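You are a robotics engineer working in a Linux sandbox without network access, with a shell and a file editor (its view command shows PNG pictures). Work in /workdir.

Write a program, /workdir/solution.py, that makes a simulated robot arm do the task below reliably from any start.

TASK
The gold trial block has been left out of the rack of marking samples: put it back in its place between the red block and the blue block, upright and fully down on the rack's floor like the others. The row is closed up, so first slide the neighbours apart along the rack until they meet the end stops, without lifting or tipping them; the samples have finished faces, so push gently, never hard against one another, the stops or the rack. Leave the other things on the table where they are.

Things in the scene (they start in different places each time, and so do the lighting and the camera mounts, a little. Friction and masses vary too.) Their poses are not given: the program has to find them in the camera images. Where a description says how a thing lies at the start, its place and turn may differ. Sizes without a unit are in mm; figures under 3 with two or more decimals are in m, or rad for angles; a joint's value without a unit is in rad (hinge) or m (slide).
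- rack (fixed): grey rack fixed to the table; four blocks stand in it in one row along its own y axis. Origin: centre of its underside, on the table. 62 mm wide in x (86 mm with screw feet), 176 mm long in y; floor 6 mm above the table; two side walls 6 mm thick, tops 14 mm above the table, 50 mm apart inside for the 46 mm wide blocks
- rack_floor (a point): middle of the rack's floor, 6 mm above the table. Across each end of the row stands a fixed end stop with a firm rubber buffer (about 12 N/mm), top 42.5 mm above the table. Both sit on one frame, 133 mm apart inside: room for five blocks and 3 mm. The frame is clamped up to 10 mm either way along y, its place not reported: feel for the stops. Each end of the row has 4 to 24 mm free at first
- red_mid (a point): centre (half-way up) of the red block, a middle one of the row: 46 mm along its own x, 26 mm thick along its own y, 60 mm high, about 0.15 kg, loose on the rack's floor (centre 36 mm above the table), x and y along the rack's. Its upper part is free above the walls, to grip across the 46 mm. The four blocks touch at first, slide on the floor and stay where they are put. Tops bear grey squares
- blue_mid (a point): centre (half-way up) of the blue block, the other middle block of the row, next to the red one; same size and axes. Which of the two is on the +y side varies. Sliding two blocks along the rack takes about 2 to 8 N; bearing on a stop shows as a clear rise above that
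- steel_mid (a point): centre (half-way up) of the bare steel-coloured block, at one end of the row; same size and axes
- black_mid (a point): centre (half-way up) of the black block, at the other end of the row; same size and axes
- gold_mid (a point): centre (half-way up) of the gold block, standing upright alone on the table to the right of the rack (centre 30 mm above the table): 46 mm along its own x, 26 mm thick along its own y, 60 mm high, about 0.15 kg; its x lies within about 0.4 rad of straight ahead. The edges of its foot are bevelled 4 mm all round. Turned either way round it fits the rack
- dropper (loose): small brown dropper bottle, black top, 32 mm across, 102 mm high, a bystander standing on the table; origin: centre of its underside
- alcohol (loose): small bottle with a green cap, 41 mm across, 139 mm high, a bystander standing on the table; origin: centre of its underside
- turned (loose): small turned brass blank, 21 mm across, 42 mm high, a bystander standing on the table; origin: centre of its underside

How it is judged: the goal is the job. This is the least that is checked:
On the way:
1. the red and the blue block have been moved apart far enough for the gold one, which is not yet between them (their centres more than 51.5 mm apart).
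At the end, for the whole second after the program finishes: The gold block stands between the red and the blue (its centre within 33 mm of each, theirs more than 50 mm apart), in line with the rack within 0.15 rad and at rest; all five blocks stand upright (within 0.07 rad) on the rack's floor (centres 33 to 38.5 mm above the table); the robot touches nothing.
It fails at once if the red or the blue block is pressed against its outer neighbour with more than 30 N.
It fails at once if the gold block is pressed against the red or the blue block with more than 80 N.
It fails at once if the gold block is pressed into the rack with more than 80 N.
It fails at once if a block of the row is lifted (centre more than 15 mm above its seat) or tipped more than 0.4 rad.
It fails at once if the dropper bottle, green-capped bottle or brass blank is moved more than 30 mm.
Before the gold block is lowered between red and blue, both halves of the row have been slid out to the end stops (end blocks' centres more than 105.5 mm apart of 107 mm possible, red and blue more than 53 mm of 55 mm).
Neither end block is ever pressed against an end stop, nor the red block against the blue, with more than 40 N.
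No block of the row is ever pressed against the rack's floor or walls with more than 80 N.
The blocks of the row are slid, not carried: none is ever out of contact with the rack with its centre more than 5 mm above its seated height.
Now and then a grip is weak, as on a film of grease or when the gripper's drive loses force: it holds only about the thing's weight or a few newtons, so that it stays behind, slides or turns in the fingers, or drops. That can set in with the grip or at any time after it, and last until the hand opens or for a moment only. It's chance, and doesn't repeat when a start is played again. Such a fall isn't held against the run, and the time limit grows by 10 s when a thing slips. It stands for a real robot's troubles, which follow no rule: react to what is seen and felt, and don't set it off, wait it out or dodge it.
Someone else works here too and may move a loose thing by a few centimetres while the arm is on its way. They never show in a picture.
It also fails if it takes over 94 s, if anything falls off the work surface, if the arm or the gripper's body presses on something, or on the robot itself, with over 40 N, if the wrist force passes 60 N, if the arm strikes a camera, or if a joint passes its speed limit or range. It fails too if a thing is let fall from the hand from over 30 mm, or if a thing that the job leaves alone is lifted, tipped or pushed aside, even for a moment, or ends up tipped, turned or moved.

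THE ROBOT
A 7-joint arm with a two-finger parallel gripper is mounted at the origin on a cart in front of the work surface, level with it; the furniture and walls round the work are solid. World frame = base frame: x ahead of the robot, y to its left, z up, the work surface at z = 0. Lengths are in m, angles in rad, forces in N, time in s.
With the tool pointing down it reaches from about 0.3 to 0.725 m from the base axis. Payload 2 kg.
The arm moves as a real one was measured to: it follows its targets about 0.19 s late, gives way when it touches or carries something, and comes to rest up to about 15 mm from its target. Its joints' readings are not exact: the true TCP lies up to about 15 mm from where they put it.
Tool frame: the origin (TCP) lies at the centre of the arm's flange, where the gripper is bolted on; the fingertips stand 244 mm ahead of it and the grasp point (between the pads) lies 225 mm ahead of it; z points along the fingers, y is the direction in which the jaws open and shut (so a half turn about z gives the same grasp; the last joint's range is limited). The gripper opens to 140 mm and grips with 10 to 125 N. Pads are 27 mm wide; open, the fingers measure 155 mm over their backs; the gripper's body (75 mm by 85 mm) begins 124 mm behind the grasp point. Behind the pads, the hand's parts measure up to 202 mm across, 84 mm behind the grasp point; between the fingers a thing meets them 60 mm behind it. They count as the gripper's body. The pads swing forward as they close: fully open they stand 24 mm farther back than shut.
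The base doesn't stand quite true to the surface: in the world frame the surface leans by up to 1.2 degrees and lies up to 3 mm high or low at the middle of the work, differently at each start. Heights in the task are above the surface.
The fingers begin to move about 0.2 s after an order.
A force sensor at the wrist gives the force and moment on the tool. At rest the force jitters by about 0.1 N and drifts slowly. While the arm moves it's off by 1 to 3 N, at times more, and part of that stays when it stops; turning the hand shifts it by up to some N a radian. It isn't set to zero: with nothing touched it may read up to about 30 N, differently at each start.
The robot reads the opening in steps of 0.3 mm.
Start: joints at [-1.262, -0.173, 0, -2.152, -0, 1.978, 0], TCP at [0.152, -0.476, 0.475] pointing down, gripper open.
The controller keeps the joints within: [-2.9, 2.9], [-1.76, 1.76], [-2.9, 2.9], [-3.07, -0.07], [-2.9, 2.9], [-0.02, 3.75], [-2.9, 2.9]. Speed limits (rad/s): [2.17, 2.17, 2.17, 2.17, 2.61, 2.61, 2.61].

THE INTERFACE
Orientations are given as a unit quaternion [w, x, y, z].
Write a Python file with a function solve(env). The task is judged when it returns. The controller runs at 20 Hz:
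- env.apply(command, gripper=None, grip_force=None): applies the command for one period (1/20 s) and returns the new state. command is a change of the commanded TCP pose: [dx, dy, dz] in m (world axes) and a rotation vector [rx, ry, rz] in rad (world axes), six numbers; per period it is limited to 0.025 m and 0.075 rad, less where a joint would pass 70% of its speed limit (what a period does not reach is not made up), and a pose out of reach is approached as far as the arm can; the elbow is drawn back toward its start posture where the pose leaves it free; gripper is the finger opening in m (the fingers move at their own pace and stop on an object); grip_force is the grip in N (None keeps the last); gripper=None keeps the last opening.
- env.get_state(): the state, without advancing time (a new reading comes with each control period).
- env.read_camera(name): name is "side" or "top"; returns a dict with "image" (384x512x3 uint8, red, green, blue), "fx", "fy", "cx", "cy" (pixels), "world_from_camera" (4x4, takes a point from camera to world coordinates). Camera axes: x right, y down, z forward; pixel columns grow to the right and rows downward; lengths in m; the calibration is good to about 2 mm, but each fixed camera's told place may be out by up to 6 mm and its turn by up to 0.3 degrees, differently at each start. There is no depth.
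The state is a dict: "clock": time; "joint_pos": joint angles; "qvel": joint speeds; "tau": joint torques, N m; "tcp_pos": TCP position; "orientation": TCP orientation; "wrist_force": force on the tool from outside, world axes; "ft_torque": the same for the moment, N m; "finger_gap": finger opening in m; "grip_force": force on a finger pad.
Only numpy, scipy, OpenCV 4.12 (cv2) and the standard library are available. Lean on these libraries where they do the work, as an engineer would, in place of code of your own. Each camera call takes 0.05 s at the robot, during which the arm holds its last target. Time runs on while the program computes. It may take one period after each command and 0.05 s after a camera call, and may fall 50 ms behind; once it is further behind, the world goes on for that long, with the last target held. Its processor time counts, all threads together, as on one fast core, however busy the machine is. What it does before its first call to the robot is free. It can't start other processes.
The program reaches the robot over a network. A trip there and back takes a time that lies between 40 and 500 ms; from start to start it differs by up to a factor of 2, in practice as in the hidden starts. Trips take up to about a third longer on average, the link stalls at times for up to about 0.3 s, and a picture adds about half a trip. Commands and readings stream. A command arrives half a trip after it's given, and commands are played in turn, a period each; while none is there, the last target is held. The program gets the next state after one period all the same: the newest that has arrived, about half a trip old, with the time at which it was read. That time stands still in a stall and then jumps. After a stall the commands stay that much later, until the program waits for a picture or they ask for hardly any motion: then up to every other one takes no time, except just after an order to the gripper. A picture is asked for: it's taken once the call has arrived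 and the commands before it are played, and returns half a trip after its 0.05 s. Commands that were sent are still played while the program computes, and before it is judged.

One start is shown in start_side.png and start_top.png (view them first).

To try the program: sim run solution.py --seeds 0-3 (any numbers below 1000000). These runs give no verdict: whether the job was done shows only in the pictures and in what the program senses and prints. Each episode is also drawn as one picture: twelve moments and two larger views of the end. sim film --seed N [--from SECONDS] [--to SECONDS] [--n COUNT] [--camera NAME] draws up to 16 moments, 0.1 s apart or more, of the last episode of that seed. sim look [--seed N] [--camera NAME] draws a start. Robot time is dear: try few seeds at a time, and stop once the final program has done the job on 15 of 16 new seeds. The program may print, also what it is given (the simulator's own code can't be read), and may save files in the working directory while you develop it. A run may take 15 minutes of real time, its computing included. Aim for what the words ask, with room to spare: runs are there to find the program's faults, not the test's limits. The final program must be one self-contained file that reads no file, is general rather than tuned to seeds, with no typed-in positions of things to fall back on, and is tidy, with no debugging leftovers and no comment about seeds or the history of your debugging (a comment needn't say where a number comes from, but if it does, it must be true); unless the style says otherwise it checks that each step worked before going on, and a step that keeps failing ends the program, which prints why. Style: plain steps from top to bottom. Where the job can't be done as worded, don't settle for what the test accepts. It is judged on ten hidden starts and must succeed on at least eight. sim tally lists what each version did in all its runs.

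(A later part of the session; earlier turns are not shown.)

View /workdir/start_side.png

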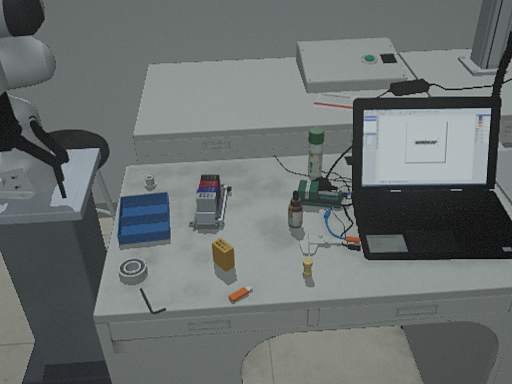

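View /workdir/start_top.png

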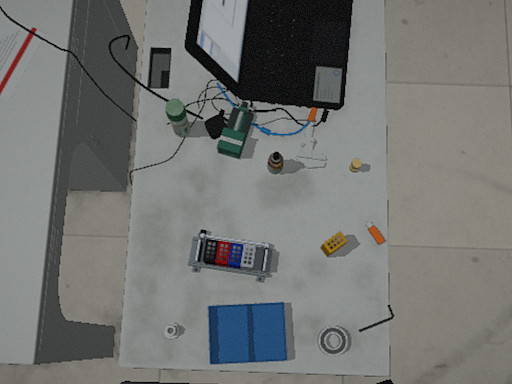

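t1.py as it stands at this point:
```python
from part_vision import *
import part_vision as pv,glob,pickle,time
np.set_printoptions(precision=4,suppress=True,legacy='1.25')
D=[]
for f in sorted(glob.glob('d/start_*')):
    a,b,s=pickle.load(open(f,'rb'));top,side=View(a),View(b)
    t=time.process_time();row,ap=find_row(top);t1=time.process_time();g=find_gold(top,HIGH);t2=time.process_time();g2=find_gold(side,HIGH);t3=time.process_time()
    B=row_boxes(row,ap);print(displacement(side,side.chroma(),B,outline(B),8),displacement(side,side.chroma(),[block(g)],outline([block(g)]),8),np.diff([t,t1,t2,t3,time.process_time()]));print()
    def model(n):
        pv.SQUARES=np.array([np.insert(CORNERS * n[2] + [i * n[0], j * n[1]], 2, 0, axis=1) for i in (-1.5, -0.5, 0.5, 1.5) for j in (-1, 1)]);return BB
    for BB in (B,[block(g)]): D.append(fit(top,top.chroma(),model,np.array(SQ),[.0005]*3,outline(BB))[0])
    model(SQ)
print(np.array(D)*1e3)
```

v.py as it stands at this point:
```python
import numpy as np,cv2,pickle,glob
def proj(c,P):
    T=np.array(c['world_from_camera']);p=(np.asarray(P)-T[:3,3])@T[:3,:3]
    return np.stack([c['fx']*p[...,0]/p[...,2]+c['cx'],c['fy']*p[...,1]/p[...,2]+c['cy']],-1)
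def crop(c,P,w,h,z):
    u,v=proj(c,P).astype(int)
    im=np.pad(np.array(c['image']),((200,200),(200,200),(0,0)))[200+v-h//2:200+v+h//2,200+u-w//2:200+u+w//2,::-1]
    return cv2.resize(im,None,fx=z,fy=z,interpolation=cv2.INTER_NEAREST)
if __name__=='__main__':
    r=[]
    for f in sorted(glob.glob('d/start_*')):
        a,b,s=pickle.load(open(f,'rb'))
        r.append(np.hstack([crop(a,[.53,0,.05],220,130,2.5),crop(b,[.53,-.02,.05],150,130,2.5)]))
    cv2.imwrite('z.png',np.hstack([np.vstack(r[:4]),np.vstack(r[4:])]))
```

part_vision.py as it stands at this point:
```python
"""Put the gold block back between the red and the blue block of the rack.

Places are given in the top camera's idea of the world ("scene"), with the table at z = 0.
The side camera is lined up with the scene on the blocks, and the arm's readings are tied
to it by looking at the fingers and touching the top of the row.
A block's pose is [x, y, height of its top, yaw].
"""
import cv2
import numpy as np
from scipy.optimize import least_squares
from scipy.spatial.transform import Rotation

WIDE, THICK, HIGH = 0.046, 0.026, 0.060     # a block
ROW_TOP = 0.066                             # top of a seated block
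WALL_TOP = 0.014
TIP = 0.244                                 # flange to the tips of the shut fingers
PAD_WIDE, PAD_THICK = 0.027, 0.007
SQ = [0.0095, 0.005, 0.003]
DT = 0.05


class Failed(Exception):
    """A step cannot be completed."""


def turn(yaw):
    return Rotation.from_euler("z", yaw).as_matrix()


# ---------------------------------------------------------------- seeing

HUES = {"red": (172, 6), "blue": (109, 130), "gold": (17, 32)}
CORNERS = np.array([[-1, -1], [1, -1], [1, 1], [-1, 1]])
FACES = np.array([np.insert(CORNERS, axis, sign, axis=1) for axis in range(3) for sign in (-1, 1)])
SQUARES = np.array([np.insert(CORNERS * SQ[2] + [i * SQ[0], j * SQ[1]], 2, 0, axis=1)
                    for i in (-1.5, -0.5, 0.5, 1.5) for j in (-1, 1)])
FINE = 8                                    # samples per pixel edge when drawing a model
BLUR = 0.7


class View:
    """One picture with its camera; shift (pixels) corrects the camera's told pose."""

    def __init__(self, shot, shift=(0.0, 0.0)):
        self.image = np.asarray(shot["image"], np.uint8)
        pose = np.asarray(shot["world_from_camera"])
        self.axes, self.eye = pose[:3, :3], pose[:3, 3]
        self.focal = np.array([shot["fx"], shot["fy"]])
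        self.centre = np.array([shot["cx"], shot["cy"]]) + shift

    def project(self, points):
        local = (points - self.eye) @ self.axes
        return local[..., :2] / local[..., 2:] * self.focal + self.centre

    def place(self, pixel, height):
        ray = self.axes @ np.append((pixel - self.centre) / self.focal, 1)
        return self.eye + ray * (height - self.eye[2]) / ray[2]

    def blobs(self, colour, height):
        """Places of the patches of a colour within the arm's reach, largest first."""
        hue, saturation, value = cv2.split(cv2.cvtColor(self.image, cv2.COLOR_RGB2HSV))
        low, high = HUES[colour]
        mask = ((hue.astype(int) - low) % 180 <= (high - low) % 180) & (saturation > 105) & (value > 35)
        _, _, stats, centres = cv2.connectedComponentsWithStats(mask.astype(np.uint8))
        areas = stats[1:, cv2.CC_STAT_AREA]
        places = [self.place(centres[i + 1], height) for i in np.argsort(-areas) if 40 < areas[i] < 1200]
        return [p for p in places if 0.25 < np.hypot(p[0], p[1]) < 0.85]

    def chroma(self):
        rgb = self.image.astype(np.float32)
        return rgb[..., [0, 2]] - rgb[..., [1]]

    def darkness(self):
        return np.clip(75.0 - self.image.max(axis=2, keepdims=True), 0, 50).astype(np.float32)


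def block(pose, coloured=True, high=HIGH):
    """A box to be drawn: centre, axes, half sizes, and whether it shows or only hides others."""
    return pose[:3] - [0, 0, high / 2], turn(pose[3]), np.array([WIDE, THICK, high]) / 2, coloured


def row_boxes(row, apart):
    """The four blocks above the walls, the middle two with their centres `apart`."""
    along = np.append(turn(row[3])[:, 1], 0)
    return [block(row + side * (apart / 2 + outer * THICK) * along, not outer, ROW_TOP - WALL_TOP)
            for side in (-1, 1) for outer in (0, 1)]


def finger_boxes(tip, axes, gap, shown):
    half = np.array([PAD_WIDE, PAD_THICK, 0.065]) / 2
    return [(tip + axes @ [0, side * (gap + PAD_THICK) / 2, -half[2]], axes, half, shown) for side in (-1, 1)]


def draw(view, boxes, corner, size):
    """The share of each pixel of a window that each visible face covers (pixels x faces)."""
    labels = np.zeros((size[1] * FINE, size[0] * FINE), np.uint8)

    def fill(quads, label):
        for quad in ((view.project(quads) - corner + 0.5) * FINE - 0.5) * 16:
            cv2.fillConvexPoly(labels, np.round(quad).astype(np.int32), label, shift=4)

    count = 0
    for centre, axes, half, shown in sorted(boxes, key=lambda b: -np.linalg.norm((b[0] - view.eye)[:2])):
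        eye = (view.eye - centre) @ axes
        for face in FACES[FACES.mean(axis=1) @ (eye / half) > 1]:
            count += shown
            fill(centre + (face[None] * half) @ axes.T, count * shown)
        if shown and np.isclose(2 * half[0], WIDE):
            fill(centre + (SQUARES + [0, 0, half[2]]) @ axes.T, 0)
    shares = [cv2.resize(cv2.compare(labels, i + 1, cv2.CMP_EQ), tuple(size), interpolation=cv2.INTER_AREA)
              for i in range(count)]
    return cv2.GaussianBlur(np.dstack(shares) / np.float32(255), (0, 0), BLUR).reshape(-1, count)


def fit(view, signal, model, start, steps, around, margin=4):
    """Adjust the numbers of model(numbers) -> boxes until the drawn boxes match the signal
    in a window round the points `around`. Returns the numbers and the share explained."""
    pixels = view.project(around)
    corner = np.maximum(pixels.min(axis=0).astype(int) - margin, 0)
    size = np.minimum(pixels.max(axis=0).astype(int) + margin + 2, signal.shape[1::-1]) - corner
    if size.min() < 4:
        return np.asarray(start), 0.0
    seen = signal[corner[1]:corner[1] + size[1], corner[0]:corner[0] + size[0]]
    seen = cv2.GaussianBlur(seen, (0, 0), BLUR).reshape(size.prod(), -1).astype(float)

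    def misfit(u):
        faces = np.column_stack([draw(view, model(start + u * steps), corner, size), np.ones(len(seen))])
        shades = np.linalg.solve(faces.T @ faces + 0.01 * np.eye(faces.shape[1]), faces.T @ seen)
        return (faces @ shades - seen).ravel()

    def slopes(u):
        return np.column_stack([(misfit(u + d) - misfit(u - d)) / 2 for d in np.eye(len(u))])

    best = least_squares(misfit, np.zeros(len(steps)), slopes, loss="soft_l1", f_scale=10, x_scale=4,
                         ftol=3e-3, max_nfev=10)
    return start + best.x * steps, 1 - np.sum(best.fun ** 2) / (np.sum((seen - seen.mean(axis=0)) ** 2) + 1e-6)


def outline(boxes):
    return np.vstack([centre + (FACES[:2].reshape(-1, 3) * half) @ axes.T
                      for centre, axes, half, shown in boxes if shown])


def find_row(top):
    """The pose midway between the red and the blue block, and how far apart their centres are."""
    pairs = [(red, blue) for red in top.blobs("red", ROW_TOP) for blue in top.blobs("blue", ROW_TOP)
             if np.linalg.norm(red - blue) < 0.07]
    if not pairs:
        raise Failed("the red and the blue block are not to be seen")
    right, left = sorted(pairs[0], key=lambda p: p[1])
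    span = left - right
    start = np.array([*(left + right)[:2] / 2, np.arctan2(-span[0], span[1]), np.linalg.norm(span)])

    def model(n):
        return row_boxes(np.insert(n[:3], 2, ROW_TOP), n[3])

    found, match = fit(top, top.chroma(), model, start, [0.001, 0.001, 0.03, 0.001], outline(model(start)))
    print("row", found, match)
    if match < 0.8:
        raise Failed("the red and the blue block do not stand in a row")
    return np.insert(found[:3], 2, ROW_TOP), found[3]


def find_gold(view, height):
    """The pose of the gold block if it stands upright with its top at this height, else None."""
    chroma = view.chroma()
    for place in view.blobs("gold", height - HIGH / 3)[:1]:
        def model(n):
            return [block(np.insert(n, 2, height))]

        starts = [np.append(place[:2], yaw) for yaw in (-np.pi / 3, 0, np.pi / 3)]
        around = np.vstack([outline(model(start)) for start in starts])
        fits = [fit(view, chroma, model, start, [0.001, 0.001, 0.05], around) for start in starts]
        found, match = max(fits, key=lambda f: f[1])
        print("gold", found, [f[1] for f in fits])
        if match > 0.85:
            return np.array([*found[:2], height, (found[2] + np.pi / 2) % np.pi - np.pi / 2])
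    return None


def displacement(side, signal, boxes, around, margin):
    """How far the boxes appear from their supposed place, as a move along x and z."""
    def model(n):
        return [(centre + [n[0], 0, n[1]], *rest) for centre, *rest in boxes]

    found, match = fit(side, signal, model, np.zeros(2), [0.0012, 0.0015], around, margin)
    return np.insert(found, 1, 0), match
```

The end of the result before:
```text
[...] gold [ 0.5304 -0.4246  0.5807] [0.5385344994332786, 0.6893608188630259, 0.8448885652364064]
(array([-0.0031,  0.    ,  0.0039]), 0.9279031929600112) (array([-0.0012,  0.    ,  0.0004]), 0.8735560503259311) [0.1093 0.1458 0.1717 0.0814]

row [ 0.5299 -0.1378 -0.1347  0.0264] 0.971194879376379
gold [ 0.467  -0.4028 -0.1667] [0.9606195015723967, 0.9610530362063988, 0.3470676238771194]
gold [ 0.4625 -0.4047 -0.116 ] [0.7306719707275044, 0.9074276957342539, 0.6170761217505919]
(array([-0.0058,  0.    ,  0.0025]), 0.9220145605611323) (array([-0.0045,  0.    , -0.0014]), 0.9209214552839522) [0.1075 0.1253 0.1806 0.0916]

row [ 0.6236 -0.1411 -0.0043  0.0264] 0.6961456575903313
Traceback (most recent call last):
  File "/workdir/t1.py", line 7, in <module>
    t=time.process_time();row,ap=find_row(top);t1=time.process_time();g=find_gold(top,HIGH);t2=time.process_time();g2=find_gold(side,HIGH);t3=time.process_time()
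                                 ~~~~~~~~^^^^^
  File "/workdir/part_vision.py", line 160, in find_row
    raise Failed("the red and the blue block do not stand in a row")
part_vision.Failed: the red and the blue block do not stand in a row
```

```bash
cd /workdir; python3 - <<'E'
s=open('part_vision.py').read()
s=s.replace("BLUR = 0.7\n","")
s=s.replace("return cv2.GaussianBlur(np.dstack(shares) / np.float32(255), (0, 0), BLUR).reshape(-1, count)","return np.dstack(shares) / np.float32(255)")
s=s.replace("covers (pixels x faces).","covers.")
a=s.index("    seen = signal[corner");b=s.index("def outline")
s=s[:a]+'''    window = signal[corner[1]:corner[1] + size[1], corner[0]:corner[0] + size[0]]

    def soften(layers):
        return cv2.GaussianBlur(layers, (0, 0), blur).reshape(size.prod(), -1).astype(float)

    def misfit(u):
        faces = soften(draw(view, model(start + u * steps), corner, size))
        faces -= faces.mean(axis=0)
        shades = np.linalg.solve(faces.T @ faces + 0.05 * np.eye(faces.shape[1]), faces.T @ seen)
        return (faces @ shades - seen).ravel()

    def slopes(u):
        return np.column_stack([(misfit(u + d) - misfit(u - d)) / 2 for d in np.eye(len(u))])

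    moved = np.zeros(len(steps))
    for blur in (2.0, 0.7):
        seen = soften(window)
        seen -= seen.mean(axis=0)
        best = least_squares(misfit, moved, slopes, loss="soft_l1", f_scale=10, x_scale=4, ftol=5e-3, max_nfev=8)
        moved = best.x
    return start + moved * steps, 1 - (np.sum(best.fun ** 2) + 1) / (np.sum(seen ** 2) + 1)


'''+s[b:]
open('part_vision.py','w').write(s)
E
cat >> t1.py <<'E'
L,pics=pickle.load(open('d/p1.pkl','rb'))
for s,a,b in pics[1:]:
    side=View(b);R=Rotation.from_quat(s['orientation'],scalar_first=True).as_matrix();tip=s['tcp_pos']+R[:,2]*TIP
    B=finger_boxes(tip,R,s['finger_gap'],True);o=outline(B);o=o[o[:,2]<tip[2]+.01]
    d,m=displacement(side,side.darkness(),B,o,8);print(d*1e3,m,tip)
E
OMP_NUM_THREADS=1 python3 t1.py
```

```text
row [ 0.5357 -0.2196  0.0465  0.0261] 0.9672370775533179
gold [ 0.446  -0.3645 -0.0824] [0.9635876345176994, 0.9639449591649379, 0.5488859684139914]
gold [ 0.4515 -0.3729 -0.0207] [0.8989373568957862, 0.8991651398876921, 0.8989112223887652]
(array([ 0.0042,  0.    , -0.0062]), 0.9253424325976103) (array([ 0.005,  0.   , -0.007]), 0.9177360923903147) [0.1418 0.1771 0.1932 0.1392]

row [ 0.6184 -0.2089 -0.1107  0.0263] 0.9591383095501537
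gold [ 0.5758 -0.3961 -0.0435] [0.9561405948855591, 0.9563017588117809, 0.9561099319004391]
gold [ 0.5759 -0.398  -0.0504] [0.9199482127525416, 0.9189872531660925, 0.9198801687233634]
(array([-0.0013,  0.    ,  0.003 ]), 0.9321520955201513) (array([ 0.0001,  0.    , -0.0015]), 0.9297467624418178) [0.1267 0.1962 0.1758 0.1329]

row [ 0.5212 -0.0992 -0.2045  0.0264] 0.970849599368762
gold [ 0.5316 -0.425  -2.5801] [0.9621449228752463, 0.9619279171113021, 0.9621019207349214]
gold [ 0.5303 -0.4244  0.5769] [0.8466111665055023, 0.8458366842377472, 0.8466892625521765]
(array([-0.0032,  0.    ,  0.0039]), 0.9272199887023764) (array([-0.0013,  0.    ,  0.0004]), 0.8726375536662009) [0.1311 0.1978 0.2117 0.1071]

row [ 0.5299 -0.1378 -0.1346  0.0264] 0.9711753490160191
gold [ 0.467  -0.4028 -0.1667] [0.9598666712737617, 0.9610526026680456, 0.3368879364922628]
gold [ 0.4626 -0.4047 -0.1272] [0.9082717816159097, 0.9087111618072617, 0.908583072082673]
(array([-0.0058,  0.    ,  0.0025]), 0.9220936731927707) (array([-0.0045,  0.    , -0.0016]), 0.9203630809845773) [0.1685 0.1676 0.1923 0.1254]

row [ 0.6324 -0.141  -0.0037  0.0264] 0.9712501088241351
gold [ 0.6025 -0.3778  0.0084] [0.9664167064396203, 0.9668879773616883, 0.9669714998635484]
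gold [ 0.5966 -0.3752 -0.0157] [0.9318006359484318, 0.9317215558654929, 0.9320942819189496]
(array([-0.0075,  0.    ,  0.0037]), 0.9496827443023654) (array([-0.0062,  0.    ,  0.0019]), 0.9342698939360431) [0.1806 0.2014 0.201  0.1299]

row [ 0.5809 -0.2468 -0.0587  0.0263] 0.9698592711812332
gold [ 0.4822 -0.436  -0.7875] [0.9706227875980257, 0.9684987224224368, 0.967580770533041]
gold [ 0.4848 -0.4248 -0.8485] [0.9423468959133355, 0.9420692053951972, 0.5738246509518923]
(array([0.0038, 0.    , 0.0066]), 0.9227771662532595) (array([0.0035, 0.    , 0.0096]), 0.9168054580530889) [0.1316 0.2408 0.2389 0.1552]

row [ 0.5835 -0.1126  0.0174  0.0263] 0.9590240032853237
gold [ 0.4671 -0.3266 -0.033 ] [0.9625430945435995, 0.9628201719936604, 0.9628336557876269]
gold [ 0.4699 -0.3264 -0.0368] [0.9399929552196564, 0.9404148333299628, 0.9400233016686672]
(array([ 0.0023,  0.    , -0.0002]), 0.9241872953055845) (array([0.0029, 0.    , 0.0002]), 0.9452959133048313) [0.1627 0.1955 0.196  0.1281]

row [ 0.5974 -0.1044  0.223   0.0263] 0.9573941317585325
gold [ 0.5703 -0.3209 -1.2304] [0.9605645597131016, 0.30728164671253155, 0.5819495382068791]
gold [ 0.5775 -0.3326 -1.2712] [0.9294355594798808, 0.5599502461479515, 0.6674917448088956]
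(array([ 0.0082,  0.    , -0.01  ]), 0.9387682839508749) (array([ 0.0072,  0.    , -0.01  ]), 0.9436448944877831) [0.1955 0.1704 0.1824 0.1651]

[[9.0411 4.5893 3.1083]
 [8.9086 4.4844 2.9997]
 [8.9243 4.4216 2.9806]
 [8.9273 4.3516 2.7177]
 [9.0406 4.5213 3.0175]
 [8.9851 4.3995 2.9315]
 [9.0734 4.5808 3.1113]
 [9.018  4.4534 2.9587]
 [9.0641 4.4606 2.9449]
 [8.9553 4.4613 2.9128]
 [9.0402 4.4779 2.892 ]
 [9.0667 4.4603 2.9217]
 [8.9739 4.444  3.0857]
 [8.9244 4.5177 2.9732]
 [8.9313 4.5028 2.9573]
 [8.937  4.4204 2.9331]]
[-6.1243  0.     10.2079] 0.932333081093452 [ 0.4981 -0.197   0.0855]
[-5.9948  0.     10.5471] 0.9455588795313646 [ 0.5013 -0.1763  0.0833]
[-4.505   0.     10.7368] 0.9762234863101321 [ 0.4951 -0.1982  0.0839]
[-6.0381  0.     10.4213] 0.9410195495461118 [ 0.5218 -0.2001  0.0862]
[-5.3805  0.      9.8279] 0.9408750280522664 [ 0.504  -0.2011  0.0828]
[-4.6906  0.      5.6999] 0.9634470814453325 [ 0.5039 -0.2011  0.0828]
[-6.0082  0.      6.1214] 0.985195760447866 [ 0.4989 -0.1982  0.0054]
[-5.5789  0.     10.0779] 0.9832769972584945 [ 0.5    -0.1986  0.0074]
```

```bash
cd /workdir; python3 - <<'E'
s=open('part_vision.py').read()
s=s.replace("SQ = [0.0095, 0.005, 0.003]\n","").replace("SQ[2]","0.003").replace("SQ[0]","0.009").replace("SQ[1]","0.0045")
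s=s.replace('    print("row", found, match)\n','')
s=s[:s.index("def find_gold")]
s=s.replace("import cv2\n","from collections import deque\n\nimport cv2\n",1)
s+='''def displacement(side, signal, boxes, around, margin):
    """How far the boxes appear from their supposed place, as a move along x and z."""
    def model(n):
        return [(centre + [n[0], 0, n[1]], *rest) for centre, *rest in boxes]

    found, match = fit(side, signal, model, np.zeros(2), [0.0012, 0.0015], around, margin)
    return np.insert(found, 1, 0), match


class Eyes:
    """The two cameras, the side one lined up with the top one on the row."""

    def __init__(self, arm):
        self.arm = arm
        self.shift = np.zeros(2)

    def top(self):
        return View(self.arm.picture("top"))

    def side(self):
        return View(self.arm.picture("side"), self.shift)

    def line_up(self, row, apart):
        side, boxes = self.side(), row_boxes(row, apart)
        move, match = displacement(side, side.chroma(), boxes, outline(boxes), 9)
        if match < 0.6:
            raise Failed("the side camera does not see the row")
        self.shift += side.project(row[:3] + move) - side.project(row[:3])

    def finger_error(self):
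        """Where the shut fingers are seen, from where the arm's readings put them (or None)."""
        side = self.side()
        dark, tip = side.darkness(), self.arm.tip
        corner = np.round(side.project(tip)).astype(int) - 7
        shape = draw(side, self.arm.fingers(True), corner, (15, 15)).sum(axis=2)
        near = dark[corner[1] - 12:corner[1] + 27, corner[0] - 12:corner[0] + 27, 0]
        spot = cv2.minMaxLoc(cv2.matchTemplate(near, 50 * shape, cv2.TM_SQDIFF))[2]
        per_metre = (side.project(tip + 0.01 * np.eye(3)[::2]) - side.project(tip)).T / 0.01
        rough = np.insert(np.linalg.solve(per_metre, np.subtract(spot, 12)), 1, 0)
        boxes = [(centre + rough, *rest) for centre, *rest in self.arm.fingers(True)]
        move, match = displacement(side, dark, boxes, tip + rough + [[-0.01, 0, 0.01], [0.01, 0, -0.008]], 3)
        return rough + move if match > 0.75 else None

    def find_gold(self):
        """The pose of the gold block, which must stand upright, from both cameras."""
        top, side = self.top(), self.side()
        heights = np.arange(0.01, 0.11, 0.002)
        pairs = [(np.linalg.norm(side.project(place) - pixel), place)
                 for blob in top.blobs("gold")[:1] for pixel in side.blobs("gold")
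                 for place in (top.place(blob, z) for z in heights)]
        if not pairs:
            raise Failed("the gold block is not to be seen")
        place = min(pairs, key=lambda pair: pair[0])[1]
        height = ROW_TOP + HIGH if place[2] > 0.08 else HIGH
        place = top.place(top.project(place), height - 0.01)

        def model(n):
            return [block(np.insert(n, 2, height))]

        starts = [np.append(place[:2], yaw) for yaw in (-np.pi / 3, 0, np.pi / 3)]
        around, chroma = np.vstack([outline(model(start)) for start in starts]), top.chroma()
        found, match = max((fit(top, chroma, model, start, [0.001, 0.001, 0.05], around, 3) for start in starts),
                           key=lambda result: result[1])
        pixel, yaw = top.project(np.append(found[:2], height)), (found[2] + np.pi / 2) % np.pi - np.pi / 2

        def on_ray(n):
            return [block(np.append(top.place(pixel, n[0]), yaw))]

        (height,), side_match = fit(side, side.chroma(), on_ray, [height], [0.0015], outline(on_ray([height])))
        if match < 0.75 or side_match < 0.5 or height < HIGH - 0.012:
            raise Failed("the gold block does not stand upright")
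        return np.append(top.place(pixel, height), yaw)

    def gold_error(self, pose, others=()):
        """Where the side camera sees the gold block, from the given pose (or None)."""
        side = self.side()
        hiding = [(*box[:3], False) for box in others] + self.arm.fingers(False)
        move, match = displacement(side, side.goldness(), [block(pose)] + hiding, outline([block(pose)]), 5)
        return move if match > 0.6 else None


# ---------------------------------------------------------------- moving

DOWN = Rotation.from_euler("xz", [np.pi, -np.pi / 2])      # pointing down, jaws along x
GIVE = 0.004                                # target speed allowed per newton of force to spare, m/s


class Arm:
    """Steers the fingertips in scene coordinates. Forces are in the axes of a block gripped across its width."""

    def __init__(self, env):
        self.env = env
        self.offset = np.zeros(3)           # scene minus readings
        self.zero = np.zeros(3)
        self.history = deque(maxlen=6)
        self.read(env.get_state())
        self.sent_turn = self.rotation
        self.yaw = (self.rotation * DOWN.inv()).as_rotvec()[2]
        self.aim = self.tip
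        self.trim = np.zeros(6)             # commanded pose minus aim
        self.trips = []
        self.stalled = False

    def read(self, state):
        self.state, self.clock, self.gap = state, state["clock"], state["finger_gap"]
        self.rotation = Rotation.from_quat(np.roll(state["orientation"], -1))
        self.history.append(np.r_[state["tcp_pos"] + self.rotation.apply([0, 0, TIP]), state["wrist_force"]])

    @property
    def tip(self):
        return self.history[-1][:3] + self.offset

    @property
    def force(self):
        return (np.array(self.history)[-3:, 3:].mean(axis=0) - self.zero) @ turn(self.yaw)

    @property
    def speed(self):
        return np.linalg.norm((self.history[-1] - self.history[0])[:3]) / (5 * DT)

    def fingers(self, shown):
        return finger_boxes(self.tip, self.rotation.as_matrix(), self.gap, shown)

    def tare(self):
        self.zero = np.array(self.history)[:, 3:].mean(axis=0)

    def picture(self, name):
        before = self.env.get_state()["clock"]
        shot = self.env.read_camera(name)
        self.read(self.env.get_state())
        self.trips.append((self.clock - before - DT) / 1.5)
        self.stalled = False
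        return shot

    def send(self, change=np.zeros(6), **gripper):
        """Move the commanded tip and turn about it for one period. True if a new reading came."""
        before, self.sent_turn = self.sent_turn, Rotation.from_rotvec(change[3:]) * self.sent_turn
        swing = before.apply([0, 0, TIP]) - self.sent_turn.apply([0, 0, TIP])
        state = self.env.apply(np.r_[change[:3] + swing, change[3:]], **gripper)
        fresh = state["clock"] > self.clock
        self.stalled |= not fresh
        if fresh:
            self.read(state)
        return fresh

    def wait(self, seconds):
        end = self.clock + seconds
        while self.clock < end:
            self.send()

    def jaws(self, gap, force=None):
        """Open or shut the fingers and wait until they rest."""
        self.send(gripper=gap, grip_force=force)
        self.wait(0.3 + np.median(self.trips))
        start = self.clock
        while self.clock < start + 0.8:
            before = self.gap
            self.wait(0.07)
            if abs(self.gap - before) < 0.0004 and (abs(self.gap - gap) < 0.002 or
                                                    (gap < self.gap and self.state["grip_force"] > 1)):
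                break

    def fly(self, goal, yaw, speed=0.3, **gripper):
        """A smooth straight move through free space, without feedback."""
        change = np.r_[goal - self.aim, 0, 0, yaw - self.yaw] - self.trim
        way = np.linalg.norm(change[:3])
        seconds = max(1.5 * way / speed, 2.4 * np.sqrt(way), 1.2 * abs(change[5]), 0.2)
        phase = np.linspace(0, 1, int(seconds / DT) + 2)
        for share in np.diff(phase ** 2 * (3 - 2 * phase)):
            self.send(share * change, **gripper)
        self.aim, self.yaw, self.trim = np.array(goal), yaw, np.zeros(6)
        self.trim[3:] = (self.sent_turn * self.upright().inv()).as_rotvec()

    def upright(self):
        return Rotation.from_euler("z", self.yaw) * DOWN

    def creep(self, goal, speed=0.03, limit=(6, 6, 6), within=0.001, until=None, patience=2.0):
        """A straight move with feedback against the joints' friction, which gives way rather than
        exceed the force limits. True on arrival or as soon as until() holds; False if time runs out."""
        trip = max(np.median(self.trips), 0.04)
        ease = min(1.0, 0.2 / (trip + 0.12))
        axes, limit = turn(self.yaw), np.asarray(limit)
        end = self.clock + (np.linalg.norm(goal - self.aim) / speed + patience) / ease
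        aims = deque([self.aim] * (1 + round(trip / DT)))
        due, error, fresh = self.tip, np.zeros(6), True
        error[3:] = (self.upright() * self.rotation.inv()).as_rotvec()
        while self.clock < end:
            if not fresh:
                fresh = self.send()
                continue
            if self.stalled:
                self.picture("side")        # lets the commands that queued up in the stall play out
            rest = goal - self.aim
            step = rest * min(1, speed * DT / (np.linalg.norm(rest) + 1e-9))
            if error[:3] @ rest > 0.005 * np.linalg.norm(rest):
                step = np.zeros(3)
            self.aim = self.aim + step
            aims.append(self.aim)
            due = due + 0.3 * (aims.popleft() - due)
            before, error = error, np.r_[due - self.tip, (self.upright() * self.rotation.inv()).as_rotvec()]
            if until and until():
                return True
            if np.abs((goal - self.tip) @ axes / [1.5, 1, 1.5]).max() < within and \\
                    np.abs(error[3:]).max() < 12 * within and self.speed < 6 * within:
                return True
            change = np.r_[step, 0, 0, 0] + ease * (0.6 * (error - before) + 3.5 * DT * error)
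            spare = ease * GIVE * DT * np.array([self.force - limit, self.force + limit])
            change[:3] = axes @ np.clip(change[:3] @ axes, *spare)
            self.trim += change - np.r_[step, 0, 0, 0]
            fresh = self.send(change)
        return False

    def stay(self):
        """Aim at where the tip is now."""
        self.trim[:3] += self.aim - self.tip
        self.aim = self.tip

    def correct(self, error):
        """The tip is known to be this far from where the readings put it."""
        self.offset = self.offset + error
        self.aim = self.aim + error

    def lower(self, height, speed, sideways=6):
        """Go straight down to a height. True if something is felt on the way."""
        self.creep(at(self.aim, height), speed, (sideways, sideways, 5 + speed / GIVE),
                   until=lambda: self.force[2] > 3)
        return self.force[2] > 3

    def rise(self, height, speed=0.3):
        self.fly(at(self.aim, height), self.yaw, speed)

    def let_go(self, gap):
        """Take the load off the fingers, then open them."""
        self.stay()
        self.creep(self.aim, limit=(0, 0, 0), within=0, until=lambda: np.abs(self.force).max() < 3)
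        self.jaws(gap)
        self.stay()


def at(pose, height):
    return np.array([pose[0], pose[1], height])


# ---------------------------------------------------------------- the steps

CLEAR = 0.165                               # fingertips at this height pass over everything
ASIDE = np.array([0.29, -0.22, CLEAR])      # from here the arm hides none of the work from above
OPEN = 0.062
SPREAD = 0.0537                             # red to blue, at least, with both halves at the stops
GRIP_DEPTH = 0.022                          # of the pads on the gold block
TRIES = 3


def tie_arm_to_scene(arm, eyes, row):
    """The side camera fixes the fingers across its line of sight; touching the row fixes them along it."""
    arm.fly(at(row, CLEAR), row[3], 0.4, gripper=0.0, grip_force=20)
    arm.creep(at(row, ROW_TOP + 0.08), 0.06, (15, 15, 15), within=0.004)
    error = eyes.finger_error()
    if error is None:
        raise Failed("the side camera does not see the fingers")
    arm.correct(error)
    arm.creep(at(row, ROW_TOP + 0.066), 0.06, (15, 15, 15), within=0.002)
    errors = []
    for _ in range(4):
        arm.fly(arm.aim + [0.0006, 0, -0.0012], row[3])
        errors.append(eyes.finger_error())
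    errors = [error for error in errors if error is not None and np.linalg.norm(error) < 0.004]
    if not errors:
        raise Failed("the side camera has lost the fingers")
    arm.correct(np.mean(errors, axis=0))

    arm.fly(at(row, ROW_TOP + 0.022), row[3])
    arm.creep(arm.aim, within=0.003)
    arm.tare()
    if not arm.lower(ROW_TOP - 0.022, 0.012):
        raise Failed("the top of the row was not felt")
    sight = row[:3] - eyes.side().eye
    arm.correct(sight * (ROW_TOP - arm.tip[2]) / sight[2])
    arm.rise(ROW_TOP + 0.015)


def slide_half(arm, row, apart, side):
    """Grip a middle block, the pads clear of the other one, and slide it with its neighbour to the stop.
    Returns whether the stop was felt."""
    outward = side * turn(row[3])[:, 1]
    grip = row[:3] + (apart / 2 + 0.007) * outward
    arm.creep(at(grip, arm.aim[2]), 0.06, (15, 15, 15), within=0.002)
    arm.tare()
    if arm.lower(0.030, 0.04):
        raise Failed("the fingers met something beside the row")
    arm.tare()
    arm.jaws(0.0, 40)
    if abs(arm.gap - WIDE) > 0.004:
        raise Failed("the fingers did not close on a block of the row")

    def at_stop():
        return -side * arm.force[1] > 12 and arm.speed < 0.002

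    arm.stay()
    arm.creep(arm.aim + 0.032 * outward - [0, 0, 0.002], 0.012, (2, 16, 2), until=at_stop)
    felt = at_stop()
    arm.let_go(OPEN)
    return felt


def spread_row(arm, eyes, row, apart):
    """Slide both halves to the stops and check the gap from above. Returns the gap's pose and size."""
    for _ in range(TRIES):
        arm.jaws(OPEN)
        felt = [slide_half(arm, row, apart, side) for side in (1, -1)]
        arm.creep(at(arm.aim, ROW_TOP), 0.06, (15, 15, 15), until=lambda: arm.tip[2] > ROW_TOP - 0.015)
        arm.rise(CLEAR)
        arm.fly(ASIDE, arm.yaw, 0.45)
        arm.wait(0.15)
        row, apart = find_row(eyes.top())
        print(f"red and blue {1000 * apart:.1f} mm apart, stops felt: {felt}")
        if apart > SPREAD:
            return row, apart
        arm.fly(at(row, CLEAR), row[3], 0.45)
        arm.rise(ROW_TOP + 0.015)
    raise Failed("the row does not open to the stops")


def pick_gold(arm, eyes, gold):
    """Take the gold block across its width. Returns its top's place from the fingertips, or None."""
    crosswise = gold[3] - np.copysign(np.pi / 2, gold[3] - 0.3)
    arm.fly(at(gold, CLEAR), crosswise, 0.45, gripper=OPEN)
    arm.rise(gold[2] + 0.025)
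    arm.creep(arm.aim, within=0.003)
    error = eyes.gold_error(gold)
    if error is None or np.linalg.norm(error) > 0.004:
        print("the gold block has been moved")
        return None
    arm.tare()
    if arm.lower(gold[2] - 0.014, 0.04):
        print("the fingers met something on the way down to the gold block")
        return None

    # The pads are wider than the block and must enter the gap with it, so it has to sit in their
    # middle: a pinch across its thickness puts it there before the hand turns to the real grip.
    arm.jaws(0.0, 15)
    pinched, centre = abs(arm.gap - THICK) < 0.003, arm.tip
    arm.let_go(OPEN + 0.006)
    if not pinched:
        print("the fingers missed the gold block")
        return None
    arm.fly(centre, gold[3])
    arm.creep(centre, within=0.003)
    arm.tare()
    arm.creep(at(centre, gold[2] - GRIP_DEPTH), 0.02, within=0.0005)
    arm.jaws(0.0, 60)
    if abs(arm.gap - WIDE) > 0.003:
        print("the gold block is not square in the fingers")
        return None
    return (at(centre, gold[2]) - arm.tip) @ turn(arm.yaw) * [0, 1, 1]


def held(arm, hold):
    return np.append(arm.tip + turn(arm.yaw) @ hold, arm.yaw)


def seat_gold(arm, eyes, hold, slot, apart):
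    seat = slot[:3] - turn(slot[3]) @ hold
    arm.rise(0.112 + HIGH - hold[2], 0.2)
    arm.fly(at(seat, arm.aim[2]), slot[3], 0.2)
    arm.rise(seat[2] + HIGH + 0.012)
    arm.creep(at(seat, seat[2] + HIGH + 0.004), 0.015, within=0.0005)
    print(eyes.gold_error(held(arm, hold)), hold)
    arm.tare()
    arm.lower(seat[2] - 0.005, 0.02, 3)
    print((arm.tip - seat) @ turn(slot[3]), eyes.gold_error(slot, row_boxes(slot, apart)))
    if arm.tip[2] > seat[2] + 0.004:
        raise Failed("blocked")
    arm.let_go(OPEN)


def solve(env):
    arm = Arm(env)
    eyes = Eyes(arm)
    try:
        row, apart = find_row(eyes.top())
        eyes.line_up(row, apart)
        tie_arm_to_scene(arm, eyes, row)
        slot, apart = spread_row(arm, eyes, row, apart)
        hold = pick_gold(arm, eyes, eyes.find_gold())
        if hold is not None:
            seat_gold(arm, eyes, hold, slot, apart)
        arm.rise(CLEAR)
        arm.fly(ASIDE, arm.yaw, 0.45)
        print(eyes.find_gold())
    except Failed as reason:
        print(f"stopped: {reason}")
'''
s=s.replace('''    def blobs(self, colour, height):
        """Places of the patches''','''    def blobs(self, colour):
        """Centres (pixels) of the patches''')
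s=s.replace('''        places = [self.place(centres[i + 1], height) for i in np.argsort(-areas) if 40 < areas[i] < 1200]
        return [p for p in places if 0.25 < np.hypot(p[0], p[1]) < 0.85]''','''        pixels = [centres[i + 1] for i in np.argsort(-areas) if 40 < areas[i] < 1200]
        return [p for p in pixels if 0.25 < np.linalg.norm(self.place(p, HIGH)[:2]) < 0.85]''')
s=s.replace('''    pairs = [(red, blue) for red in top.blobs("red", ROW_TOP) for blue in top.blobs("blue", ROW_TOP)
             if np.linalg.norm(red - blue) < 0.07]''','''    reds, blues = ([top.place(pixel, ROW_TOP) for pixel in top.blobs(colour)] for colour in ("red", "blue"))
    pairs = [(red, blue) for red in reds for blue in blues if np.linalg.norm(red - blue) < 0.07]''')
s=s.replace('''    def darkness(''','''    def goldness(self):
        rgb = self.image.astype(np.float32)
        return np.maximum(rgb[..., :2].min(axis=2, keepdims=True) - rgb[..., 2:], 0)

    def darkness(''')
open('solution.py','w').write(s)
E
cat > wrap.py <<'E'

import pickle as _pk, traceback as _tb
np.set_printoptions(precision=4,suppress=True,legacy='1.25',linewidth=200)
_L=[];_P=[];_A=[];_T=['']
_s=Arm.send
def _send(self,*a,**k):
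    r=_s(self,*a,**k);_L.append((_T[0],self.state,self.aim,self.tip,self.yaw,self.zero,self.trim.copy()));return r
Arm.send=_send
_p=Arm.picture
def _pic(self,n):
    _A[:]=[self];r=_p(self,n);_P.append((n,self.clock,r,self.tip,self.yaw));return r
Arm.picture=_pic
def _w(f,show=True):
    def g(*a,**k):
        old=_T[0];_T[0]=f.__name__;r=f(*a,**k);_T[0]=old
        if show: print('  %.1f'%_A[0].clock,f.__name__,r if f.__name__!='tie_arm_to_scene' else _A[0].offset,' '.join('%.2f'%m for m in _M));_M.clear()
        return r
    return g
_M=[];_f=fit
def fit(*a,**k):
    r=_f(*a,**k);_M.append(r[1]);return r
for _n in 'find_row tie_arm_to_scene slide_half pick_gold seat_gold carry_gold check_result'.split():
    if _n in globals(): globals()[_n]=_w(globals()[_n])
for _n in 'find_gold gold_error'.split(): setattr(Eyes,_n,_w(getattr(Eyes,_n)))
for _n in 'fly creep jaws'.split(): setattr(Arm,_n,_w(getattr(Arm,_n),False))
_solve=solve
def solve(env):
    try: _solve(env)
    except Exception: print(_tb.format_exc())
    finally:
        tag=int(abs(_P[0][2]['world_from_camera'][0][3])*1e6);print('log',tag)
        _pk.dump((_L,_P),open('d/run_%d.pkl'%tag,'wb'))
E
cat > lg.py <<'E'
import sys,pickle,numpy as np
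from solution import *
np.set_printoptions(linewidth=220,formatter={'float':lambda x:'%5.1f'%x})
L,P=pickle.load(open('d/run_%s.pkl'%sys.argv[1],'rb'));a,b,n=float(sys.argv[2]),float(sys.argv[3]),int(sys.argv[4])
o=None
for t,s,aim,tip,yaw,z,tr in L[::n]:
    if a<=s['clock']<=b:
        A=turn(yaw);o=at(aim,0) if o is None else o
        r=(Rotation.from_quat(np.roll(s['orientation'],-1))*(Rotation.from_euler('z',yaw)*DOWN).inv()).as_rotvec()@A
        print('%5s %.2f'%(t[:5],s['clock']),(tip-o)@A*1e3,'e',(tip-aim)@A*1e3,'r',r*1e3,'F',(s['wrist_force']-z)@A,'tr',tr[:3]@A*1e3,'%.1f %.0f'%(s['finger_gap']*1e3,s['grip_force']))
E
cat solution.py wrap.py > dbg.py; time sim run dbg.py --seeds 0
```

```text
seed 0: ran (6.47 s, 0.2 s of it while the program computed)
  peaks (forces smoothed over 0.04 s; joint_speed as a share of its limit): {'wrist_N': 1.21, 'joint_speed': 0.38}
  printed:
      0.1 find_row (array([ 0.6325, -0.141 ,  0.066 , -0.0029]), 0.02659181432073036) 0.98
    stopped: the side camera does not see the fingers
    log 326470
seed 0 drawn, picture: /workdir/pics/film_10_0.png
1 run

real	0m10.827s
user	0m0.027s
sys	0m0.007s
```

```bash
cd /workdir; python3 lg.py 326470 2 7 2; cat > pv.py <<'E'
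import sys
from v import *
L,P=pickle.load(open('d/run_%s.pkl'%sys.argv[1],'rb'));a,b=float(sys.argv[2]),float(sys.argv[3])
r=[]
for n,t,c,tip,yaw in P:
    if a<=t<=b:
        im=crop(c,tip-[0,0,.02],80,80,4) if n=='side' and tip[0]>.35 else crop(c,[.55,-.25,.05],200,200,1.6)
        im=im.copy();cv2.putText(im,'%.1f'%t,(3,15),0,.5,(0,0,255));r.append(im)
r=r[-20:]
while len(r)%5:r.append(r[0]*0)
cv2.imwrite('z.png',np.vstack([np.hstack(r[i:i+5]) for i in range(0,len(r),5)]))
E
python3 pv.py 326470 0 9
```

View /workdir/z.png

```text
  fly 2.08 [376.7 131.1 190.2] e [376.7 131.1 -41.7] r [ -3.0   1.3 -192.9] F [ 11.7  11.1 -24.0] tr [  0.0   0.0   0.0] 0.0 0
  fly 2.18 [411.8 142.4 186.7] e [411.8 142.4 -45.1] r [ -2.7  -0.3 -214.0] F [ 10.5  12.0 -24.2] tr [  0.0   0.0   0.0] 0.0 0
  fly 2.27 [440.3 150.6 183.6] e [440.3 150.6 -48.3] r [ -3.4  -3.2 -230.3] F [ 13.5  11.6 -22.6] tr [  0.0   0.0   0.0] 0.0 0
  fly 2.38 [469.9 158.3 179.8] e [469.9 158.3 -52.1] r [ -4.0  -8.4 -246.6] F [ 10.6  10.8 -23.5] tr [  0.0   0.0   0.0] 0.0 0
  fly 2.48 [499.7 165.9 175.5] e [499.7 165.9 -56.3] r [ -3.4 -16.0 -261.5] F [ 11.6  10.8 -24.0] tr [  0.0   0.0   0.0] 0.0 0
  fly 2.58 [521.7 171.6 172.0] e [521.7 171.6 -59.9] r [ -1.6 -22.3 -272.3] F [ 11.9  11.0 -23.0] tr [  0.0   0.0   0.0] 0.0 0
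  fly 2.67 [539.8 176.5 168.5] e [539.8 176.5 -63.4] r [  1.8 -24.0 -282.2] F [ 13.1  11.5 -24.2] tr [  0.0   0.0   0.0] 0.0 0
creep 2.77 [470.6 340.3 165.7] e [ -8.7   3.2   6.7] r [  8.8 -22.3  22.4] F [  9.5  15.0 -25.1] tr [  4.1   0.8  -0.4] 0.0 0
creep 2.88 [477.3 343.2 163.5] e [ -2.0   6.0  10.5] r [ 10.3 -20.0  16.5] F [  8.5  13.6 -23.5] tr [  2.2   0.8  -1.2] 0.0 0
creep 2.98 [481.1 343.2 160.4] e [  1.8   6.0  13.4] r [  8.7 -15.5   9.9] F [  8.7  13.8 -22.9] tr [ -0.2   0.5  -3.4] 0.0 0
creep 3.08 [481.4 342.4 154.0] e [  2.1   5.3   8.0] r [  6.2  -6.8   4.4] F [  9.4  14.8 -22.7] tr [ -2.0   0.1  -6.3] 0.0 0
creep 3.17 [479.5 342.1 147.5] e [  0.2   4.9   1.5] r [  5.2   3.6   1.9] F [  7.9  13.6 -24.4] tr [ -1.6  -0.3  -9.4] 0.0 0
creep 3.27 [477.6 341.5 141.8] e [ -1.7   4.3  -4.2] r [  4.4  12.8   1.0] F [  8.2  13.9 -23.5] tr [ -0.2  -0.8 -13.0] 0.0 0
creep 3.38 [476.3 340.4 138.3] e [ -3.0   3.2  -7.7] r [  2.3  18.9  -0.1] F [  7.5  13.2 -24.2] tr [  1.6  -1.4 -16.5] 0.0 0
creep 3.48 [476.9 338.9 135.9] e [ -2.4   1.7 -10.1] r [ -1.7  17.4  -1.1] F [  7.7  14.5 -23.5] tr [  3.0  -1.8 -20.0] 0.0 0
creep 3.58 [479.0 337.4 133.2] e [ -0.3   0.2 -12.8] r [ -6.3   9.5  -1.9] F [  8.0  13.7 -23.5] tr [  2.8  -1.3 -23.5] 0.0 0
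creep 3.67 [480.3 336.1 130.1] e [  1.0  -1.0 -15.9] r [ -9.9   3.1  -2.5] F [  7.5  13.6 -23.7] tr [  1.5  -0.4 -27.0] 0.0 0
creep 3.77 [479.9 335.0 126.3] e [  0.6  -2.1 -19.7] r [-12.9   1.2  -3.3] F [  8.2  13.4 -23.5] tr [  0.8   0.8 -30.6] 0.0 0
creep 3.88 [478.3 334.4 122.4] e [ -1.0  -2.7 -23.6] r [-14.5   3.2  -4.4] F [  8.3  13.5 -23.8] tr [  1.4   2.2 -34.0] 0.0 0
creep 3.98 [477.3 334.9 119.4] e [ -2.0  -2.2 -26.6] r [-12.5   5.0  -7.0] F [  7.7  13.6 -23.7] tr [  2.8   3.1 -37.5] 0.0 0
creep 4.08 [477.3 336.2 116.1] e [ -2.0  -1.0 -29.9] r [ -8.2   4.8  -8.4] F [  8.1  13.8 -23.0] tr [  3.9   3.2 -41.1] 0.0 0
creep 4.17 [478.2 337.2 112.9] e [ -1.1   0.0 -33.1] r [ -3.8   2.7  -6.9] F [  8.0  13.5 -23.4] tr [  4.2   2.8 -44.4] 0.0 0
creep 4.28 [479.3 337.6 109.1] e [ -0.0   0.4 -36.9] r [ -0.8   0.4  -3.8] F [  8.3  13.8 -23.8] tr [  3.8   2.2 -47.8] 0.0 0
creep 4.38 [479.8 337.3 105.5] e [  0.5   0.1 -40.5] r [  0.1  -0.4  -1.3] F [  7.1  14.1 -24.0] tr [  3.3   2.1 -51.2] 0.0 0
creep 4.47 [479.8 336.8 102.2] e [  0.5  -0.3 -43.8] r [ -0.2   0.0  -0.3] F [  8.4  14.3 -24.1] tr [  2.9   2.4 -54.8] 0.0 0
creep 4.58 [479.5 336.6  98.7] e [  0.2  -0.6 -47.3] r [ -0.7   0.7  -0.2] F [  8.0  13.9 -23.9] tr [  2.9   2.8 -58.4] 0.0 0
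creep 4.67 [479.3 336.8  95.2] e [ -0.0  -0.4 -50.8] r [ -0.8   0.9  -0.4] F [  7.8  13.3 -23.8] tr [  3.0   3.0 -61.9] 0.0 0
creep 4.78 [479.2 337.3  91.5] e [ -0.1   0.1 -54.5] r [ -0.6   0.6  -0.5] F [  7.7  13.4 -23.9] tr [  3.1   2.9 -65.3] 0.0 0
creep 4.88 [479.2 337.7  88.3] e [ -0.1   0.5 -57.7] r [ -0.3   0.3  -0.3] F [  7.9  13.3 -23.7] tr [  3.2   2.5 -68.8] 0.0 0
creep 4.97 [479.2 337.8  84.9] e [ -0.1   0.7 -61.1] r [  0.0   0.0  -0.0] F [  7.9  13.5 -23.9] tr [  3.2   2.1 -72.4] 0.0 0
```

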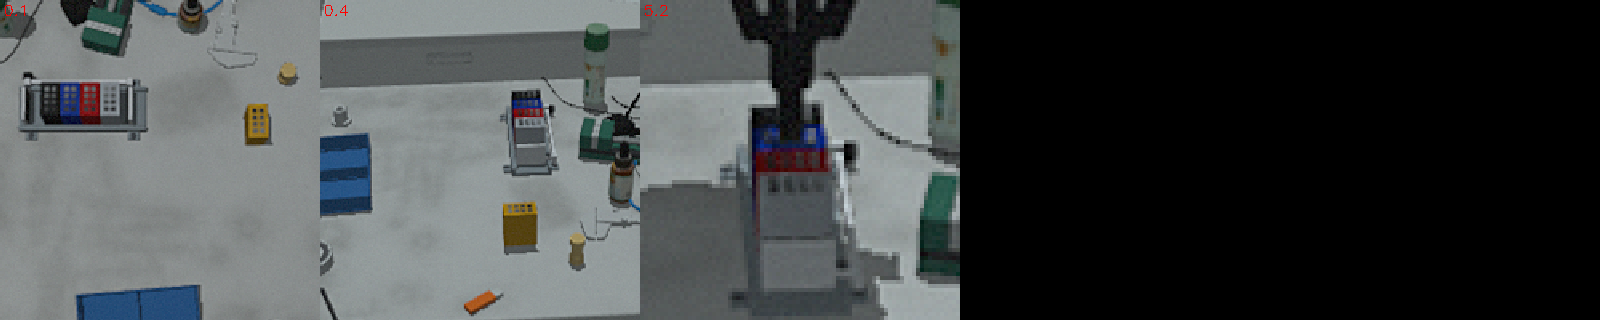

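```bash
cd /workdir; python3 - <<'E'
s=open('solution.py').read()
s=s.replace("        self.zero = np.zeros(3)\n","").replace("        self.read(env.get_state())\n","        self.read(env.get_state())\n        self.tare()\n")
s=s.replace("        return np.clip(75.0 - self.image.max(axis=2, keepdims=True), 0, 50).astype(np.float32)","        value = self.image.max(axis=2, keepdims=True).astype(np.float32)\n        return 50 * np.clip((0.65 - value / np.median(value)) / 0.35, 0, 1)")
s=s.replace("0.6 * (error - before) + 3.5","0.7 * (error - before) + 3.0")
open('solution.py','w').write(s)
E
cat solution.py wrap.py > dbg.py; time sim run dbg.py --seeds 0;python3 pv.py 326470 0 99
```

View /workdir/z.png

```text
seed 0: ran (40.01 s, 0.77 s of it while the program computed)
  peaks (forces smoothed over 0.04 s; joint_speed as a share of its limit): {'wrist_N': 13.05, 'joint_speed': 0.62}
  printed:
      0.1 find_row (array([ 0.6325, -0.141 ,  0.066 , -0.0029]), 0.02659181432073036) 0.98
      9.1 tie_arm_to_scene [ 0.0007  0.0117 -0.0065] 0.96 1.00 1.00 1.00 0.99 0.99
      19.3 slide_half True 
      28.8 slide_half False 
      32.3 find_row (array([ 0.632 , -0.135 ,  0.066 ,  0.0219]), 0.05455153356707044) 0.98
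    red and blue 54.6 mm apart, stops felt: [True, False]
      32.7 find_gold [ 0.6028 -0.3779  0.0584  0.0072] 0.98 0.98 0.98 0.93
      36.1 gold_error [0.0001 0.     0.0041] 0.95
    the gold block has been moved
      36.1 pick_gold None 
      38.5 find_gold [ 0.6028 -0.378   0.0584  0.0089] 0.98 0.98 0.98 0.93
    [ 0.6028 -0.378   0.0584  0.0089]
    log 326470
seed 0 drawn, picture: /workdir/pics/film_11_0.png
1 run

real	1m4.330s
user	0m0.035s
sys	0m0.000s
```

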